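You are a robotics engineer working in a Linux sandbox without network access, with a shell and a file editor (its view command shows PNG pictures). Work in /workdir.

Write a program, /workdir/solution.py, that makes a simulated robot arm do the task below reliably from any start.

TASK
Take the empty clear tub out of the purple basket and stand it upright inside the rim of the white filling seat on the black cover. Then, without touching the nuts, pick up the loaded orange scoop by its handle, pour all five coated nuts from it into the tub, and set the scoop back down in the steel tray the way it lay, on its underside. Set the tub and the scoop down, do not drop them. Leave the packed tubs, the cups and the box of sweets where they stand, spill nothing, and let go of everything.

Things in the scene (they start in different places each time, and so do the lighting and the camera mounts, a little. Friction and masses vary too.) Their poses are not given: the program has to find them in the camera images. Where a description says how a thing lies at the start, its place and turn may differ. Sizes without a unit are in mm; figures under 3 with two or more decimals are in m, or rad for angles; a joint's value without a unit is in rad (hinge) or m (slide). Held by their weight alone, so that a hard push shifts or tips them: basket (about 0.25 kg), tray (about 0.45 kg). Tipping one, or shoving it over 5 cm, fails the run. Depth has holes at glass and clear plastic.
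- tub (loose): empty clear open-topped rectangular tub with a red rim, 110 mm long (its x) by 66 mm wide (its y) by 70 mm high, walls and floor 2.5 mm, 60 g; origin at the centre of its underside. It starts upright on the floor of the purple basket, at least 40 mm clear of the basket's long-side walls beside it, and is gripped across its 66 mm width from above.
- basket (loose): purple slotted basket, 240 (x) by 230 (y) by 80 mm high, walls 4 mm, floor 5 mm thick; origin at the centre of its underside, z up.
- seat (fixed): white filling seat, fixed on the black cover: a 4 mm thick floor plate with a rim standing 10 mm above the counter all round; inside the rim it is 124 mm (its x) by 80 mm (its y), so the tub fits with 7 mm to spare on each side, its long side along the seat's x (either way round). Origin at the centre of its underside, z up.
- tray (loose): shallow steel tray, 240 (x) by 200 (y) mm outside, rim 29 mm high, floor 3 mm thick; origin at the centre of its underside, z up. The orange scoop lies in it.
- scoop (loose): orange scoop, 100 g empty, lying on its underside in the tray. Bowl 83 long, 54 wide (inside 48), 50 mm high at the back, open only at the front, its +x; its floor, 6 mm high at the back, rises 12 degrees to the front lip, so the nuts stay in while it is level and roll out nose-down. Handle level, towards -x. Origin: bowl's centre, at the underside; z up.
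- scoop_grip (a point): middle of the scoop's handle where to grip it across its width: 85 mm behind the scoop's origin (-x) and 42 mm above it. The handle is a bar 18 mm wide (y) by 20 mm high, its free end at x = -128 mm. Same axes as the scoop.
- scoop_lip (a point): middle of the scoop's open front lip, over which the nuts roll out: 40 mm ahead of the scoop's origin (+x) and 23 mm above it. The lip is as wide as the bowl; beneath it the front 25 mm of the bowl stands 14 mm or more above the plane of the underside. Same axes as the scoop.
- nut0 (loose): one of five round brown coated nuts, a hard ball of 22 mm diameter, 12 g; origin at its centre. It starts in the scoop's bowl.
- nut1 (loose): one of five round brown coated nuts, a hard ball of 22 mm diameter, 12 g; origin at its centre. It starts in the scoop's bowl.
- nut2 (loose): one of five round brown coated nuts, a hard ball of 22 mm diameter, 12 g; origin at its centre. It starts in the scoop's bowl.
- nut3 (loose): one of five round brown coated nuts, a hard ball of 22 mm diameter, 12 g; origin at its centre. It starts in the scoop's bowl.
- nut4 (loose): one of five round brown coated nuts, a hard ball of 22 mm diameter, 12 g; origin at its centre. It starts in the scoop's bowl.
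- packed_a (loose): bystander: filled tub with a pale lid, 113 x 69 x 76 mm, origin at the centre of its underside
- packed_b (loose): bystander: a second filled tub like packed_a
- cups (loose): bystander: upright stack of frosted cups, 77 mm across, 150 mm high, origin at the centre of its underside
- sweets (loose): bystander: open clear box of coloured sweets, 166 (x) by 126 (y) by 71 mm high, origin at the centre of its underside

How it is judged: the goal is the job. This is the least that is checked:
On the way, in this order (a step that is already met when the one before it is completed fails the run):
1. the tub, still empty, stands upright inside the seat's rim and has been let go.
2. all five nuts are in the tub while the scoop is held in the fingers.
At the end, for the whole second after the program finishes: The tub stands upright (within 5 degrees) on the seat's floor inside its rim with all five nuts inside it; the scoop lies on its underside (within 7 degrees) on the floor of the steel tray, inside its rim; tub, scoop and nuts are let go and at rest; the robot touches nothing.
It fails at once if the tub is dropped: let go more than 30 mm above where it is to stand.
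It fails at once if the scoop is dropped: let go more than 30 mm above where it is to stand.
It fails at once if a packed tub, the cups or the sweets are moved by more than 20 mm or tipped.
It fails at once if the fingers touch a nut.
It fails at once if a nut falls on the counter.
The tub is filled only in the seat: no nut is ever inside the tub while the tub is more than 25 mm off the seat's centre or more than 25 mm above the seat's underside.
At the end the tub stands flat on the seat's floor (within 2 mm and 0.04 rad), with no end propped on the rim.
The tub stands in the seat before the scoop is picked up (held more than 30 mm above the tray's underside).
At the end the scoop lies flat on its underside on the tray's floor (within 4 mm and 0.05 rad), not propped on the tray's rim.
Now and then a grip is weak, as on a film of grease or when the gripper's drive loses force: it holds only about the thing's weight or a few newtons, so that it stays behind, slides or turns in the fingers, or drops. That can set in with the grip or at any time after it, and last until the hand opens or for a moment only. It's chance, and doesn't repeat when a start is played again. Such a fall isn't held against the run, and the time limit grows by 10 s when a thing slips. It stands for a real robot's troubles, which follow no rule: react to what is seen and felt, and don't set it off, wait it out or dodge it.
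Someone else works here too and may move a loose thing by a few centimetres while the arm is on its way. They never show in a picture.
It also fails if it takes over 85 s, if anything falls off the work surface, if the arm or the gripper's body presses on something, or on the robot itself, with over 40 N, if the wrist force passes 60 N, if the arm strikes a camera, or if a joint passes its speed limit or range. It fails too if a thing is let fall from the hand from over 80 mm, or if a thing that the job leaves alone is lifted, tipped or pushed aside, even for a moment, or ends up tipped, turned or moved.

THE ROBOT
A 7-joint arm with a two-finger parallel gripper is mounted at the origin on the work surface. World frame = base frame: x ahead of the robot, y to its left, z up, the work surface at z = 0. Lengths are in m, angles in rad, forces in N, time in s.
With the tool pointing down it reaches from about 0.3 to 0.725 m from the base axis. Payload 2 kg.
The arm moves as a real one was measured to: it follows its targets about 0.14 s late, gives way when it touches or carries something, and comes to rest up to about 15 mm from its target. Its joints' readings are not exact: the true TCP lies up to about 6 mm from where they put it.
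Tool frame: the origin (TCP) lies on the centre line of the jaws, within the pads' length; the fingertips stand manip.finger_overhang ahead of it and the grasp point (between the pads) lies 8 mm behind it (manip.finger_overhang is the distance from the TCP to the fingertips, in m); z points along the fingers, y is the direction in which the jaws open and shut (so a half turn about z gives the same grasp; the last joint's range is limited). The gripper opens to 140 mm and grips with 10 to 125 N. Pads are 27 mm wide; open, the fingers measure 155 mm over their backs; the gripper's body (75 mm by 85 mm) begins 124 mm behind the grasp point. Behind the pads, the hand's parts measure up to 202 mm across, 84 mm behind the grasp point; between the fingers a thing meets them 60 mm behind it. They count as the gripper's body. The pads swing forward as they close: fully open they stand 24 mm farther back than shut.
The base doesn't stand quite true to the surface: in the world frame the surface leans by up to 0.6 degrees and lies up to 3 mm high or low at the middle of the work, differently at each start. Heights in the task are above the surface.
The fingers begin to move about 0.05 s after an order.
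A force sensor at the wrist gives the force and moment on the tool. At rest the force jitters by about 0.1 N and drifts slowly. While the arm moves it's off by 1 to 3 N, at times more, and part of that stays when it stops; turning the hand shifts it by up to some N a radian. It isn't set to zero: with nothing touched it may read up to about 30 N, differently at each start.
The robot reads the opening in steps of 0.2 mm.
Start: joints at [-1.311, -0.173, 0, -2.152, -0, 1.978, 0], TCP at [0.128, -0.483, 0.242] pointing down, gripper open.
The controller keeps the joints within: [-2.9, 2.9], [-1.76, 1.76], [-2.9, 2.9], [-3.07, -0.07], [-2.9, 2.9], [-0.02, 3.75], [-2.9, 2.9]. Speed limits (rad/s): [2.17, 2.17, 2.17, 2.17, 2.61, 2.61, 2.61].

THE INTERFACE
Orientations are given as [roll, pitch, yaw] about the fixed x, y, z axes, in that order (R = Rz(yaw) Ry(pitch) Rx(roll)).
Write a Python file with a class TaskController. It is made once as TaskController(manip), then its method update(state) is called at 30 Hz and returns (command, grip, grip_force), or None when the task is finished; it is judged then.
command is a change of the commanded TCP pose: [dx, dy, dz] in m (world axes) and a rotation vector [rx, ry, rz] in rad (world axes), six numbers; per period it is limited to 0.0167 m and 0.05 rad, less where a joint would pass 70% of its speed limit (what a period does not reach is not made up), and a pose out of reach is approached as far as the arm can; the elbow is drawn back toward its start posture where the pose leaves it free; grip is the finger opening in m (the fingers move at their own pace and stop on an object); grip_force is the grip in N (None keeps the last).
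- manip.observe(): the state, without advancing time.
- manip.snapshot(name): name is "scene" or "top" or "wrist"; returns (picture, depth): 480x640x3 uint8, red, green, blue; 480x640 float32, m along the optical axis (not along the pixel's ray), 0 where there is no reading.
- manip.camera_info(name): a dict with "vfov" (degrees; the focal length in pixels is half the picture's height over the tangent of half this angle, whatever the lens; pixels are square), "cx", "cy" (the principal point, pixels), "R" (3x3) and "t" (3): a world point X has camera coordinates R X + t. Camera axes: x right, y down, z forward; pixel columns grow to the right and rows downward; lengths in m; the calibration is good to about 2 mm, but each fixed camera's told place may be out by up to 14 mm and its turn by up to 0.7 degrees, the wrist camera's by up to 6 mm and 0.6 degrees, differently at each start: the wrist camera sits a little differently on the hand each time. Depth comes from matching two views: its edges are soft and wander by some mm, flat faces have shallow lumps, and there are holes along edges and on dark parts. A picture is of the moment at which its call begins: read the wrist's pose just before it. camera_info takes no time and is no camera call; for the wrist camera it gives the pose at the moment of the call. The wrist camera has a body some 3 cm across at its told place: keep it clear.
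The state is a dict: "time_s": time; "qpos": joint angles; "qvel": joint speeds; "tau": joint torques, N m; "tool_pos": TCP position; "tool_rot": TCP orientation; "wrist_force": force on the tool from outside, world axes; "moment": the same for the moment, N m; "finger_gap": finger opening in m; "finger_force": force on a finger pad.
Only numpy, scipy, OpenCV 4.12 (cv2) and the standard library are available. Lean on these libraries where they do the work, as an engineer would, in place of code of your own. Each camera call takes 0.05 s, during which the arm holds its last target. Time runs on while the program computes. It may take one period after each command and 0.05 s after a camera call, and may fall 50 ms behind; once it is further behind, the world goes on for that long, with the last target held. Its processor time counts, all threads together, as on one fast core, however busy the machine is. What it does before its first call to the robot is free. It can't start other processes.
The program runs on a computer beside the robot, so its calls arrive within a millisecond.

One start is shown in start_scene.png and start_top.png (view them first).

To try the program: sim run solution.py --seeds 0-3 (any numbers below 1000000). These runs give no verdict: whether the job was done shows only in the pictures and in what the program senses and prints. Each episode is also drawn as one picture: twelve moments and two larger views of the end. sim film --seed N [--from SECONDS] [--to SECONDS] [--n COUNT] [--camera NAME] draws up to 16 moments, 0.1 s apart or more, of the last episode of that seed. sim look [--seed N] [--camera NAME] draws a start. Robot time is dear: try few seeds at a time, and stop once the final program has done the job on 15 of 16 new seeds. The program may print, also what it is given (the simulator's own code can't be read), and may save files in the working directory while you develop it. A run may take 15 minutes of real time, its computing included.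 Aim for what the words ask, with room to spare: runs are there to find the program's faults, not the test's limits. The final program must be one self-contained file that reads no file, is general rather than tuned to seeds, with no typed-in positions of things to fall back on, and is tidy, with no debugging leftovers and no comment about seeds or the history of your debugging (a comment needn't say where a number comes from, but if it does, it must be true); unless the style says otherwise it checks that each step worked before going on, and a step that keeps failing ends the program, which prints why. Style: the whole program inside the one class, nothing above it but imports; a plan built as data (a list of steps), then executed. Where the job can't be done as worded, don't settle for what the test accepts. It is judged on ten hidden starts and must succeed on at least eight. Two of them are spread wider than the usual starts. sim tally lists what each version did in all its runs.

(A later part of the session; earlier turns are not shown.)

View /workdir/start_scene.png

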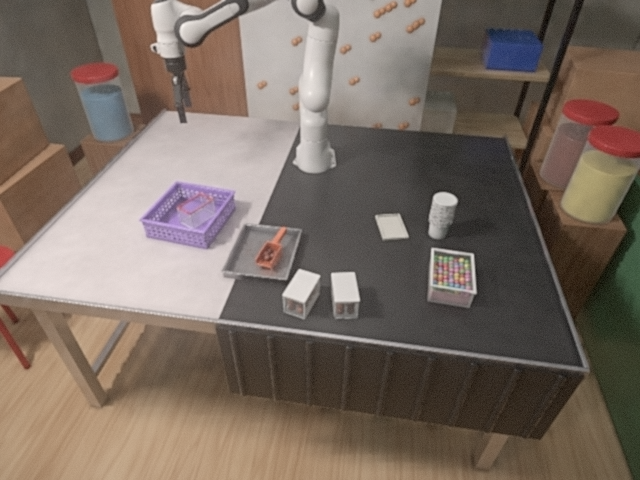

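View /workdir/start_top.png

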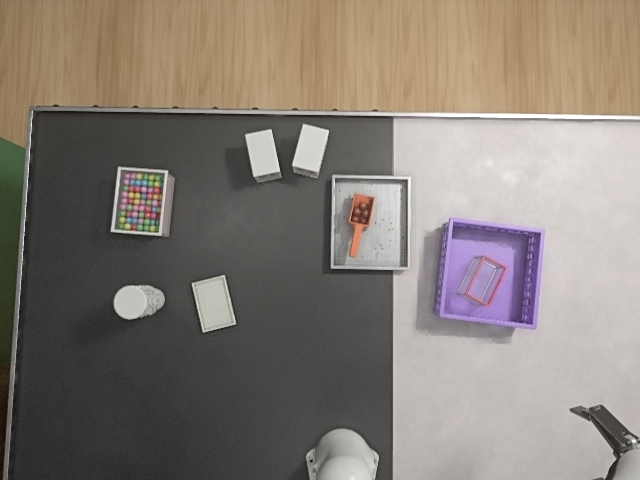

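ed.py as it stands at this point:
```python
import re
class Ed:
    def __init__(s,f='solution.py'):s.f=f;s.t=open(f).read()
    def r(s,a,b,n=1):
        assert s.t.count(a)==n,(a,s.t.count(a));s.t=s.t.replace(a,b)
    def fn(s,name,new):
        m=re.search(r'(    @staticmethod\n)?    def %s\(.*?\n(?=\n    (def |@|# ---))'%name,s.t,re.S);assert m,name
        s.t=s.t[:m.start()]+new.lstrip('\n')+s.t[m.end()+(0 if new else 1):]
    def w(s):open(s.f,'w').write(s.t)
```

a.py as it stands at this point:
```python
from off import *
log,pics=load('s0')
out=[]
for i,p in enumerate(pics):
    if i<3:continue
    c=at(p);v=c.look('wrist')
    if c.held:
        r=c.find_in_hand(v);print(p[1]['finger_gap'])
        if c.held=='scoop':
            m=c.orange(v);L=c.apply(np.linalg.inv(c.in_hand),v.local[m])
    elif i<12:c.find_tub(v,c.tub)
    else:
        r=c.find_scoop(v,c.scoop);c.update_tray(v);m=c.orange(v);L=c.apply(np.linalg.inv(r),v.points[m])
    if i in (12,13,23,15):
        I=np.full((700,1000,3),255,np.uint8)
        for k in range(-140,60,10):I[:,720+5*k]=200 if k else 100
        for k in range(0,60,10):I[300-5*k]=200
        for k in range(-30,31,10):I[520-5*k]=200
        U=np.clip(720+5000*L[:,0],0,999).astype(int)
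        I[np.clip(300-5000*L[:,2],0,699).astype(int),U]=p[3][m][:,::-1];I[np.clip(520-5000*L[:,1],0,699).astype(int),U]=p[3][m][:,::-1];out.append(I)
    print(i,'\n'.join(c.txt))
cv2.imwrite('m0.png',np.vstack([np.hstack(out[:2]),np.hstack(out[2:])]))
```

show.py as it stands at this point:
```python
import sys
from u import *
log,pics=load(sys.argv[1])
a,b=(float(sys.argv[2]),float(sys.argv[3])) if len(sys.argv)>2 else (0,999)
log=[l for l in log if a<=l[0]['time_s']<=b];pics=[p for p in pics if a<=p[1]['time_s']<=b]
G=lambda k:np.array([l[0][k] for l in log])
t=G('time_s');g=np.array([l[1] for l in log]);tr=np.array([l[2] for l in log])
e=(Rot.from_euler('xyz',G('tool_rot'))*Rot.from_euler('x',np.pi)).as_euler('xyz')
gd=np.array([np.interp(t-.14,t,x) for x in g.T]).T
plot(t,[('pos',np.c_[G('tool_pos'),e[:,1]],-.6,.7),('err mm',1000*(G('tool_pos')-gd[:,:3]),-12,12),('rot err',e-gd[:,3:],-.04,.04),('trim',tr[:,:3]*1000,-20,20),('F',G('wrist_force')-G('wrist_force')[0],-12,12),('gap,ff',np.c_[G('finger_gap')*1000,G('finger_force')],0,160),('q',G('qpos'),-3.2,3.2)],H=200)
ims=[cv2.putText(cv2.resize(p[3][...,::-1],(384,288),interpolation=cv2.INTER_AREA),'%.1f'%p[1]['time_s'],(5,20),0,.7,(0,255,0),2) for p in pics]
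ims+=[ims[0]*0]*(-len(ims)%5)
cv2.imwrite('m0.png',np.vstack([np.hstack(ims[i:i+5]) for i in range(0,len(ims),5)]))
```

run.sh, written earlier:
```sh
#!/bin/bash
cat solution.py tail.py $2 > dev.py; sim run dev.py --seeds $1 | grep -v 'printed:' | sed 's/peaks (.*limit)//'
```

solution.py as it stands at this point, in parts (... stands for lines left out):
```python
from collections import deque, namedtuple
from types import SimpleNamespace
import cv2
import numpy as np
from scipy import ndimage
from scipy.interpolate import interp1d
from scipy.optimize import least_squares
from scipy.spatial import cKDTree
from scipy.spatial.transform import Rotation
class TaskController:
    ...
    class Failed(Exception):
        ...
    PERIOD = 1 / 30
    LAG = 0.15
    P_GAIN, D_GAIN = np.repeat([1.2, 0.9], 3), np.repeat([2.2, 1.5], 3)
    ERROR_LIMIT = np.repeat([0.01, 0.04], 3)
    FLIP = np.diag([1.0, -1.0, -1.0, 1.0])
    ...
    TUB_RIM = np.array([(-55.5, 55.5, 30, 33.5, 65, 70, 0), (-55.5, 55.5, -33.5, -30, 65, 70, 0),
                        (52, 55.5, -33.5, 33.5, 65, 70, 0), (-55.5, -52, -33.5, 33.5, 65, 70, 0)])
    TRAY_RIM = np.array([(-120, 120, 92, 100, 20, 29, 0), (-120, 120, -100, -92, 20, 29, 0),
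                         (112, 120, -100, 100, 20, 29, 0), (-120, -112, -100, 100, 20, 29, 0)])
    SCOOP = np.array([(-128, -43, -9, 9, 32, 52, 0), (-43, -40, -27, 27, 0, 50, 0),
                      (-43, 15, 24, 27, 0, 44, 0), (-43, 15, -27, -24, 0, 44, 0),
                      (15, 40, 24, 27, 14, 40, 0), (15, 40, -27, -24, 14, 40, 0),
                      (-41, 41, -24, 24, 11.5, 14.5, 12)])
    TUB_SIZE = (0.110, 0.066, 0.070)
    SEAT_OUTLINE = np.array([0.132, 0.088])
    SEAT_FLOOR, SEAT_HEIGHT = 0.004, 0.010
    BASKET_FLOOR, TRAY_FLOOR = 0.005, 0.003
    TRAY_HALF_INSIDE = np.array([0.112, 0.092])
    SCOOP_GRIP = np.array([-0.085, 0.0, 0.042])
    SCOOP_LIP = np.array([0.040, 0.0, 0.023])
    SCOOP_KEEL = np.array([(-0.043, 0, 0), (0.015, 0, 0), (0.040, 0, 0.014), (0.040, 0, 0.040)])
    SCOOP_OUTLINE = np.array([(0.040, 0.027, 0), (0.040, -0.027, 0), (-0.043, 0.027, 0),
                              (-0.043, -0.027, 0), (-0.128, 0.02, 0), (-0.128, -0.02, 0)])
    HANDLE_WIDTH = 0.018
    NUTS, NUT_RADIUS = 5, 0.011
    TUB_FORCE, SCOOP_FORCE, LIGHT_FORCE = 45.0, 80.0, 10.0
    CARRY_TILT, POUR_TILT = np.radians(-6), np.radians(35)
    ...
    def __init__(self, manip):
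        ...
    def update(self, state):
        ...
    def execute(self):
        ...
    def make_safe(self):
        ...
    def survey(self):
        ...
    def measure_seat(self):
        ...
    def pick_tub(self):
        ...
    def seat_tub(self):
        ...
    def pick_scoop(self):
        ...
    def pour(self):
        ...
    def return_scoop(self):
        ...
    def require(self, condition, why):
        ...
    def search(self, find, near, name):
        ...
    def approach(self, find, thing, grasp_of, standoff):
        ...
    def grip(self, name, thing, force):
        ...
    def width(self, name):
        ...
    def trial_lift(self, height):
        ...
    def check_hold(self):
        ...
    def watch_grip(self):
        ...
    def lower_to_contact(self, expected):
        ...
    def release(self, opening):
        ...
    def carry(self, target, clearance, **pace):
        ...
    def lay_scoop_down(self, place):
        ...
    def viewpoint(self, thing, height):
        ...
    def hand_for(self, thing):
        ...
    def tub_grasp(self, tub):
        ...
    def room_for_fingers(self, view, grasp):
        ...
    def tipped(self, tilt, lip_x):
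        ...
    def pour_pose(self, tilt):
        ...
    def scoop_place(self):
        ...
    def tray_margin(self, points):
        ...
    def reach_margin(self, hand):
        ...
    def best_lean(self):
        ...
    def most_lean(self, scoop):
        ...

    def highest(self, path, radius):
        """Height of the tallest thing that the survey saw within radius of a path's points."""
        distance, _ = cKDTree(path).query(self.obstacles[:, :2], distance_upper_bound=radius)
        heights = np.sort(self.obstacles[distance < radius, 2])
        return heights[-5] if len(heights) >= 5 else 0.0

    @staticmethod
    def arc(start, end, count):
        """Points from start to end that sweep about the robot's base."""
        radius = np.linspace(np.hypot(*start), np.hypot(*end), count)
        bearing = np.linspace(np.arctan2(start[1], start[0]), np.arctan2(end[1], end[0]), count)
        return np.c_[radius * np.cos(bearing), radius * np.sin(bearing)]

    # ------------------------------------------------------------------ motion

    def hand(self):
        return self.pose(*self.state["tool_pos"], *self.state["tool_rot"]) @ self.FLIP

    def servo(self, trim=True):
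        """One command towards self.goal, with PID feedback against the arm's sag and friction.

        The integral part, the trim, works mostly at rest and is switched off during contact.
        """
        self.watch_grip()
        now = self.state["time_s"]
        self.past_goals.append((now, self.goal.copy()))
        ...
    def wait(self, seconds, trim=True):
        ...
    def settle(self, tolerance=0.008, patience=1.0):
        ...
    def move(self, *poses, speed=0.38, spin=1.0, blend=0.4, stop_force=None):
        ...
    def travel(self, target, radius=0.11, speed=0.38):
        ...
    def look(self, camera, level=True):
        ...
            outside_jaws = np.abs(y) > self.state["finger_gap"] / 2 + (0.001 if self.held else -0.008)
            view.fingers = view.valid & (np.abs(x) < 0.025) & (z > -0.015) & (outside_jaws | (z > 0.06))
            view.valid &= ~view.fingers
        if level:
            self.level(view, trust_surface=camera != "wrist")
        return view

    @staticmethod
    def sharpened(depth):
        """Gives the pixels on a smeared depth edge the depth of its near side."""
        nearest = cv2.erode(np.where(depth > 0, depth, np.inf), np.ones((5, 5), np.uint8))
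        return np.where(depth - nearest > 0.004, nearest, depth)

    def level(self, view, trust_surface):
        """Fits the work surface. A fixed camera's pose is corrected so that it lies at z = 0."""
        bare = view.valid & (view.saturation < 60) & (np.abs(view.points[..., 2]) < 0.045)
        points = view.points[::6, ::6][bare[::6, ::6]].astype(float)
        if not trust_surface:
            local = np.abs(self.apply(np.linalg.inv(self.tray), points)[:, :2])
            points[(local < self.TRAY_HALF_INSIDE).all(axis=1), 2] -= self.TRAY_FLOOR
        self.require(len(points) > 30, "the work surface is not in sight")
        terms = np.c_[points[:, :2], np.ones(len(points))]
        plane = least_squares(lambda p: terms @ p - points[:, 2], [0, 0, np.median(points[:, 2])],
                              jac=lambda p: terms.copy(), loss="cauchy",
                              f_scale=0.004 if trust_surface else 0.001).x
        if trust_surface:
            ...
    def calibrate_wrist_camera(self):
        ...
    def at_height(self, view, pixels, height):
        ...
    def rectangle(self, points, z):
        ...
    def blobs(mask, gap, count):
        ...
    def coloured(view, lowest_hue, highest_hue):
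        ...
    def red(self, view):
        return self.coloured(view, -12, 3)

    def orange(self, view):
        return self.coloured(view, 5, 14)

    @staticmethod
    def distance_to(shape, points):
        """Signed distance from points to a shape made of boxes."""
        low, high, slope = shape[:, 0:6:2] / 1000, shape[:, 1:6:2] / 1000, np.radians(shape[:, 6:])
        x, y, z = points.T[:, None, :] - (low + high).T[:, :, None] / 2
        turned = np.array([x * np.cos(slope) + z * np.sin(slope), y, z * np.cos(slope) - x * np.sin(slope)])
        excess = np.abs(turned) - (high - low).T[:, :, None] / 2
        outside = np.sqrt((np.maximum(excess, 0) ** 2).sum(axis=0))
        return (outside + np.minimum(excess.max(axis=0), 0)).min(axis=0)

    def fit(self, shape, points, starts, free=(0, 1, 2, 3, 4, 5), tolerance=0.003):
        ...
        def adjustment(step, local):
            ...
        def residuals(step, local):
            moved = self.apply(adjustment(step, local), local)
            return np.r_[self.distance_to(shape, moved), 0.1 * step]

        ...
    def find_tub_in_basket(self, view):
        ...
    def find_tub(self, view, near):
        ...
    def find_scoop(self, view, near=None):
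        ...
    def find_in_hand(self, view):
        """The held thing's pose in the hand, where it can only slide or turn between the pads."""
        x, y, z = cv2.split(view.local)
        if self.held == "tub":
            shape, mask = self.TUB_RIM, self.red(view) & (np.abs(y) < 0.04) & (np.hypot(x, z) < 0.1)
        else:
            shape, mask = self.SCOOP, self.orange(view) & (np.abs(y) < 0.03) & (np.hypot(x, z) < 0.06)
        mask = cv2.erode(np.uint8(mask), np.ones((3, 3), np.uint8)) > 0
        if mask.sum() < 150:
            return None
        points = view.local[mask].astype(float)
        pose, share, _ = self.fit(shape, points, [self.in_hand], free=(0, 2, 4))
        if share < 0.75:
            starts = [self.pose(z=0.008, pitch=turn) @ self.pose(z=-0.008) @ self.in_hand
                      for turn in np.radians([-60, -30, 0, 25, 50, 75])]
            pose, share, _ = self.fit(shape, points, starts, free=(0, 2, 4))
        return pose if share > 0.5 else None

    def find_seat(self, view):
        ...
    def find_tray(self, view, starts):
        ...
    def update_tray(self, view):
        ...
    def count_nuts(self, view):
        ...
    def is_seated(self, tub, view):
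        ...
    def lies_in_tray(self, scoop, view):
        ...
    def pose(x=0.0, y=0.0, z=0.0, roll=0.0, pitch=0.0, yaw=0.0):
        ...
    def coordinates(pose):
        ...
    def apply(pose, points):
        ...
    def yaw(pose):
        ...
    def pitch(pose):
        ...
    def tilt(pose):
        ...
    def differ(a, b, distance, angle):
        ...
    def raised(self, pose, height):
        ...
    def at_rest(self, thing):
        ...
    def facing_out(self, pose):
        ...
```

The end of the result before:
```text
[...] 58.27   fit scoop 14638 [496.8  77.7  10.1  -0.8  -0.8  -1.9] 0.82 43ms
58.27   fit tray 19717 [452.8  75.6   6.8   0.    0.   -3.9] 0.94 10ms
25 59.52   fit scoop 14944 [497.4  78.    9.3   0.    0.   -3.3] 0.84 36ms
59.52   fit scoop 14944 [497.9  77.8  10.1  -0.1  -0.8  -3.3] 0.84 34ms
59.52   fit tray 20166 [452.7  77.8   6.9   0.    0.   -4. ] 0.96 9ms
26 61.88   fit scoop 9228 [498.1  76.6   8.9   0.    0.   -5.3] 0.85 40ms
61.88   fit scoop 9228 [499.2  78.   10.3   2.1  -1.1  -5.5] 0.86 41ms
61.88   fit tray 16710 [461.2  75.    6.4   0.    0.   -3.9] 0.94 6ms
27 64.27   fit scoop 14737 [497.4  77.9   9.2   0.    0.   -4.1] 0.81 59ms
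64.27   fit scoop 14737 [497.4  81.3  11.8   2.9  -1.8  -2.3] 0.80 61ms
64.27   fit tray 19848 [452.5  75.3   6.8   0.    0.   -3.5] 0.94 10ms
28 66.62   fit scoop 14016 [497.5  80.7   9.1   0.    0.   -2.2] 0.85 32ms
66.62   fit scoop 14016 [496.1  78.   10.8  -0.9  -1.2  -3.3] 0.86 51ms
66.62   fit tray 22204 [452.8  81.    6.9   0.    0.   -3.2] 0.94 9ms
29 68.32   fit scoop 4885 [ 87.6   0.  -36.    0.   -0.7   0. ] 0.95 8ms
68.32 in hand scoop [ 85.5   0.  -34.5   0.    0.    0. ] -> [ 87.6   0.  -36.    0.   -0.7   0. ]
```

```bash
cd /workdir; python3 - <<'E'
from ed import *
e=Ed()
e.fn('distance_to','''
    @staticmethod
    def distance_to(shape, points, eye):
        """Signed distance from points to those faces of a shape's boxes that look towards eye."""
        low, high, slope = shape[:, 0:6:2] / 1000, shape[:, 1:6:2] / 1000, np.radians(shape[:, 6:])
        half = (high - low).T[:, :, None] / 2
        x, y, z = np.vstack([eye, points]).T[:, None, :] - (low + high).T[:, :, None] / 2
        cos, sin = np.cos(slope), np.sin(slope)
        eye, points = np.split(np.array([x * cos + z * sin, y, z * cos - x * sin]), [1], axis=2)
        beyond = np.maximum(np.abs(points) - half, 0) ** 2
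        squares = (points - np.sign(eye) * half) ** 2 + (beyond.sum(axis=0) - beyond)
        distance = np.sqrt(np.where(np.abs(eye) > half, squares, 1).min(axis=(0, 1)))
        return np.where(beyond.any(axis=0).all(axis=0), distance, -distance)
''')
e.fn('fit','''
    def fit(self, shape, points, eye, starts, free=(0, 1, 2, 3, 4, 5), tolerance=0.003):
        """Fits a shape to points seen from eye, varying the free coordinates of each start pose.

        Returns the best pose, the share of the points that lie on the shape, and those points in
        the shape's own frame.
        """
        points = np.random.default_rng(0).choice(points, min(len(points), 400), replace=False)
        axes = np.eye(6)[list(free)] * np.repeat([1, 15], 3)

        def adjusted(step, start):
            centre = self.apply(np.linalg.inv(start), points.mean(axis=0))
            change = self.pose(*(step @ axes))
            change[:3, 3] += centre - change[:3, :3] @ centre
            return start @ change

        def distances(pose):
            inverse = np.linalg.inv(pose)
            return self.distance_to(shape, self.apply(inverse, points), self.apply(inverse, eye))

        def residuals(step, start):
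            return np.r_[distances(adjusted(step, start)), 0.1 * step]

        results = []
        for start in starts:
            step = np.zeros(len(free))
            for scale in (3 * tolerance, tolerance / 2):
                result = least_squares(residuals, step, args=(start,), loss="cauchy", f_scale=scale,
                                       x_scale=0.01, ftol=1e-3, max_nfev=20)
                step = result.x
            results.append((result.cost, adjusted(step, start)))
        pose = min(results, key=lambda entry: entry[0])[1]
        on_shape = np.abs(distances(pose)) < tolerance
        return pose, on_shape.mean(), self.apply(np.linalg.inv(pose), points[on_shape])
''')
e.t=re.sub(r'(self\.fit\(self\.\w+, points,)',r'\1 view.origin,',e.t)
e.r("self.fit(shape, points,","self.fit(shape, points, eye,",2)
e.r("        points = view.local[mask].astype(float)\n","        points, eye = view.local[mask].astype(float), self.apply(np.linalg.inv(view.hand), view.origin)\n")
e.t=re.sub(r'TRAY_RIM = .*?\]\)','''TRAY_RIM = np.array([(-124, 124, 96, 104, 20, 29, 0), (-124, 124, -104, -96, 20, 29, 0),
                         (116, 124, -104, 104, 20, 29, 0), (-124, -116, -104, 104, 20, 29, 0)])''',e.t,count=1,flags=re.S)
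e.r("[0.112, 0.092]","[0.115, 0.095]")
e.w()
E
python3 a.py | grep -v '^0\.' | head -48; ./run.sh 1; f=$(ls -t d/*.txt|head -1); cat $f; python3 show.py $(basename $f .txt)
```

View /workdir/m0.png

View /workdir/m.png

```text
3 8.93   fit tub 4071 [ 544.1 -395.5   10.2    0.7    0.2  162.1] 0.99 35ms
4 11.32   fit tub 6746 [ 544.5 -393.7   10.7    0.2    0.7  162.5] 0.99 25ms
5 13.57   fit tub 10518 [ 544.4 -392.5   10.7    0.    -0.5  -17.4] 1.00 29ms
6 16.18   fit tub 6874 [  0.9   0.  -38.    0.   -0.7   0. ] 0.99 7ms
16.18 in hand tub [  0.8   0.  -38.3   0.   -0.    0. ] -> [  0.9   0.  -38.    0.   -0.7   0. ]
7 16.23   fit tub 6758 [  0.8   0.  -38.    0.   -0.7   0. ] 0.99 7ms
16.23 in hand tub [  1.    0.  -37.8   0.   -0.7   0. ] -> [  0.8   0.  -38.    0.   -0.7   0. ]
8 20.72   fit tub 6750 [  1.1   0.  -37.8   0.   -0.8   0. ] 0.99 9ms
20.72 in hand tub [  0.8   0.  -37.9   0.   -0.6   0. ] -> [  1.1   0.  -37.8   0.   -0.8   0. ]
9 22.50   fit tub 6795 [  0.8   0.  -37.9   0.   -0.8   0. ] 0.99 8ms
22.50 in hand tub [  0.7   0.  -37.9   0.   -0.5   0. ] -> [  0.8   0.  -37.9   0.   -0.8   0. ]
10 23.78   fit tub 7034 [  0.3  -0.  -37.9   0.   -0.8   0. ] 0.97 9ms
23.78 in hand tub [  0.6   0.  -37.8   0.   -0.6   0. ] -> [  0.3  -0.  -37.9   0.   -0.8   0. ]
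11 26.83   fit tub 4778 [429.7 333.4  12.   -0.   -0.2 -11. ] 0.95 24ms
12 29.58   fit scoop 9137 [503.8  78.1   8.5   0.    0.   -4.1] 0.79 55ms
29.58   fit scoop 9137 [506.3  80.    9.7   3.1  -0.8  -4.3] 0.82 35ms
29.58   fit tray 16819 [457.   77.4   6.4   0.    0.   -3.7] 0.94 9ms
13 31.03   fit scoop 13891 [502.9  79.2   9.4   0.    0.   -4.1] 0.74 61ms
31.03   fit scoop 13891 [503.6  79.3  10.1   0.4  -0.7  -4.3] 0.74 58ms
31.03   fit tray 20835 [454.4  79.1   6.8   0.    0.   -2.5] 0.92 12ms
14 33.52   fit scoop 14460 [503.4  79.4   9.1   0.    0.   -4.5] 0.80 57ms
33.52   fit scoop 14460 [506.9  94.3  32.4  31.5  -9.2  -8.6] 0.58 52ms
33.52   fit tray 23658 [455.4  78.6   6.9   0.    0.   -3.2] 0.91 9ms
15 35.17   fit scoop 4979 [ 85.7  -0.  -36.9   0.   -0.7   0. ] 0.91 11ms
35.17 in hand scoop [ 83.5   0.  -35.6   0.    0.    0. ] -> [ 85.7  -0.  -36.9   0.   -0.7   0. ]
16 39.92   fit scoop 9170 [500.5  77.5   8.5   0.    0.   -5.1] 0.79 62ms
39.92   fit scoop 9170 [502.   79.    9.4   2.5  -0.7  -4.3] 0.82 53ms
39.92   fit tray 16524 [457.2  77.3   6.4   0.    0.   -3.4] 0.91 7ms
17 42.30   fit scoop 14857 [498.6  78.7   9.3   0.    0.   -3.6] 0.76 56ms
42.30   fit scoop 14857 [499.1  78.2  10.   -0.6  -0.7  -3.6] 0.76 49ms
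42.30   fit tray 19690 [454.4  78.1   6.8   0.    0.   -3.4] 0.93 12ms
18 44.62   fit scoop 14148 [499.6  79.8   9.1   0.    0.   -3.6] 0.82 58ms
44.62   fit scoop 14148 [499.8  79.7  10.    0.3  -0.6  -3.7] 0.83 44ms
44.62   fit tray 22499 [454.8  78.3   6.9   0.    0.   -3.3] 0.90 11ms
19 46.30   fit scoop 4840 [ 87.6   0.  -36.6   0.   -0.5   0. ] 0.92 12ms
46.30 in hand scoop [ 85.5   0.  -34.7   0.    0.    0. ] -> [ 87.6   0.  -36.6   0.   -0.5   0. ]
20 49.88   fit scoop 9258 [499.5  76.6   8.7   0.    0.   -4.7] 0.80 54ms
49.88   fit scoop 9258 [500.6  78.8   9.7   3.   -0.7  -3.8] 0.83 47ms
49.88   fit tray 17152 [457.1  77.6   6.4   0.    0.   -3.5] 0.91 8ms
21 52.27   fit scoop 14658 [497.1  76.9   9.3   0.    0.   -5.1] 0.79 60ms
52.27   fit scoop 14658 [497.8  77.3   9.9   0.5  -0.7  -4.8] 0.78 85ms
52.27   fit tray 20272 [458.   77.2   6.9   0.    0.   -3.8] 0.93 17ms
22 53.62   fit scoop 14180 [497.6  77.6   9.2   0.    0.   -3.9] 0.76 68ms
53.62   fit scoop 14180 [498.3  77.7  10.    0.3  -0.8  -4.1] 0.76 107ms
53.62   fit tray 20124 [453.9  78.5   6.8   0.    0.   -3. ] 0.92 9ms
23 56.12   fit scoop 14042 [498.   78.7   9.1   0.    0.   -3.3] 0.83 59ms
56.12   fit scoop 14042 [498.5  78.7  10.3   0.1  -0.9  -3.3] 0.83 52ms
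56.12   fit tray 22476 [461.4  77.3   6.9   0.    0.   -3.8] 0.89 14ms
seed 1: ran (49.4 s, 0.52 s of it while the program computed)
  : {'wrist_N': 10.69, 'joint_speed': 0.5}
    seated [ 1.4 -0.7  0.4] [ 2.9 -0.8 -0.1]
    nuts 3 tub [ 3.3 -1.1  0.2]
    31.5 s: 'pour' failed, retrying: only 3 nuts are seen in the tub
    nuts 4 tub [ 4.  -0.6  1.3]
    Giving up: 'pour' failed 2 times: only 4 nuts are seen in the tub
    in tray [2.  0.4 0.6] [2.6 0.  0.2]
    d/r33858
seed 1 drawn, picture: /workdir/pics/film_6_1.png
1 run
0.15   fit tub 471 [ 584.4 -328.     5.     0.     0.    86.2] 0.83 59ms
0.15   fit scoop 645 [513.1  29.    5.4   0.    0.   -2.8] 0.66 52ms
0.15   fit tray 935 [481.   38.1   0.    0.    0.    0. ] 0.65 99ms
0.15 seat [556.4 302.6   0.    0.    0.   13.2] shift [0.    2.788 0.   ]
3.69 seat [558.  299.2   5.1   0.    0.   13.4] shift [0.    2.788 0.   ]
6.24   fit tub 3746 [ 581.8 -338.     9.3   -1.2   -1.   -93.4] 0.97 47ms
7.22   fit tub 6577 [ 583.  -336.9    9.9    0.2   -0.5  -93.8] 0.98 36ms
8.44   fit tub 9700 [ 581.9 -336.8   10.3   -0.3   -0.5  -92.8] 0.97 56ms
10.09   fit tub 6212 [  3.2   0.  -36.5   0.   -2.1   0. ] 0.95 11ms
10.09 in hand tub [ -0.1   0.  -38.2   0.   -0.    0. ] -> [  3.2   0.  -36.5   0.   -2.1   0. ]
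12.91   fit tub 6891 [  0.1   0.  -38.    0.   -0.3   0. ] 0.99 12ms
12.91 in hand tub [  3.2   0.  -36.5   0.   -2.1   0. ] -> [  0.1   0.  -38.    0.   -0.3   0. ]
13.79   fit tub 6982 [  0.3   0.  -37.9   0.   -0.6   0. ] 0.99 8ms
13.79 in hand tub [  0.1   0.  -38.    0.   -0.3   0. ] -> [  0.3   0.  -37.9   0.   -0.6   0. ]
15.07   fit tub 6793 [  0.3   0.  -37.9   0.   -0.4   0. ] 0.99 7ms
15.07 in hand tub [  0.3   0.  -37.9   0.   -0.6   0. ] -> [  0.3   0.  -37.9   0.   -0.4   0. ]
17.39   fit tub 4524 [560.  298.4   8.   -0.5  -0.4  13.8] 0.96 39ms
18.84   fit scoop 9292 [515.7  26.7   6.8   0.    0.   -7.1] 0.78 39ms
18.84   fit scoop 9292 [516.2  27.3   7.2   1.   -0.4  -7.1] 0.78 48ms
18.84   fit tray 21228 [484.2  32.4   4.4   0.    0.   -0.3] 0.92 8ms
20.18   fit scoop 12327 [515.3  26.2   7.6   0.    0.   -6.4] 0.86 51ms
20.18   fit scoop 12327 [515.5  26.1   8.   -0.1  -0.3  -6.4] 0.85 44ms
21.76   fit scoop 12979 [515.   26.7   7.8   0.    0.   -6.2] 0.94 60ms
21.76   fit scoop 12979 [515.4  27.    8.6   0.4  -0.6  -6.3] 0.94 35ms
23.77   fit scoop 6094 [ 76.5  -0.  -48.8   0.    9.9   0. ] 0.92 12ms
23.77 in hand scoop [ 75.4   0.  -49.    0.   10.2   0. ] -> [ 76.5  -0.  -48.8   0.    9.9   0. ]
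25.72   fit scoop 6348 [ 76.2  -0.  -48.7   0.    9.9   0. ] 0.86 7ms
25.72 in hand scoop [ 75.4   0.  -49.    0.   10.2   0. ] -> [ 76.2  -0.  -48.7   0.    9.9   0. ]
29.80   fit scoop 4835 [ 75.5   0.  -50.4   0.   11.    0. ] 0.96 23ms
29.80 in hand scoop [ 75.4   0.  -49.    0.   10.2   0. ] -> [ 75.5   0.  -50.4   0.   11.    0. ]
30.48   fit scoop 4777 [ 75.9   0.  -49.6   0.   10.5   0. ] 0.98 19ms
30.48 in hand scoop [ 75.4   0.  -49.    0.   10.2   0. ] -> [ 75.9   0.  -49.6   0.   10.5   0. ]
31.53   fit tub 3238 [632.9 529.7  -7.7   0.5   0.5 -91.2] 0.42 92ms
31.53   fit tub 2217 [562.1 297.    8.2  -1.9  -0.2  13.6] 0.94 43ms
33.72   fit scoop 6307 [ 75.3   0.  -50.    0.   10.9   0. ] 0.87 24ms
33.72 in hand scoop [ 75.4   0.  -49.    0.   10.2   0. ] -> [ 75.3   0.  -50.    0.   10.9   0. ]
38.33   fit scoop 4838 [ 75.5   0.  -50.3   0.   11.    0. ] 0.97 12ms
38.33 in hand scoop [ 75.4   0.  -49.    0.   10.2   0. ] -> [ 75.5   0.  -50.3   0.   11.    0. ]
39.02   fit scoop 4710 [ 75.9   0.  -50.1   0.   10.8   0. ] 0.98 23ms
39.02 in hand scoop [ 75.4   0.  -49.    0.   10.2   0. ] -> [ 75.9   0.  -50.1   0.   10.8   0. ]
40.07   fit tub 3223 [632.3 528.4  -8.5   0.3   0.6 -90.6] 0.46 91ms
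40.07   fit tub 2236 [562.8 298.6   8.3  -1.1  -0.4  14.8] 0.96 35ms
40.17   fit scoop 5993 [ 75.5   0.  -50.4   0.   11.    0. ] 0.91 8ms
40.17 in hand scoop [ 75.4   0.  -49.    0.   10.2   0. ] -> [ 75.5   0.  -50.4   0.   11.    0. ]
41.78   fit tray 14123 [483.6  31.9   4.5   0.    0.   -0.9] 0.91 16ms
41.83   fit scoop 6192 [ 75.5   0.  -50.5   0.   11.1   0. ] 0.91 12ms
41.83 in hand scoop [ 75.4   0.  -49.    0.   10.2   0. ] -> [ 75.5   0.  -50.5   0.   11.1   0. ]
43.48   fit scoop 6248 [ 75.7  -0.  -49.9   0.   10.8   0. ] 0.91 12ms
43.48 in hand scoop [ 75.4   0.  -49.    0.   10.2   0. ] -> [ 75.7  -0.  -49.9   0.   10.8   0. ]
44.93   fit scoop 6218 [ 76.    0.  -49.7   0.   10.6   0. ] 0.91 11ms
44.93 in hand scoop [ 75.4   0.  -49.    0.   10.2   0. ] -> [ 76.    0.  -49.7   0.   10.6   0. ]
47.95   fit scoop 11892 [517.7  26.5   7.1   0.    0.   -6.4] 0.96 43ms
47.95   fit scoop 11892 [518.3  26.1   7.3  -0.3  -0.4  -6.7] 0.96 36ms
47.95   fit tray 21779 [484.1  32.    4.3   0.    0.   -0.2] 0.92 12ms
```

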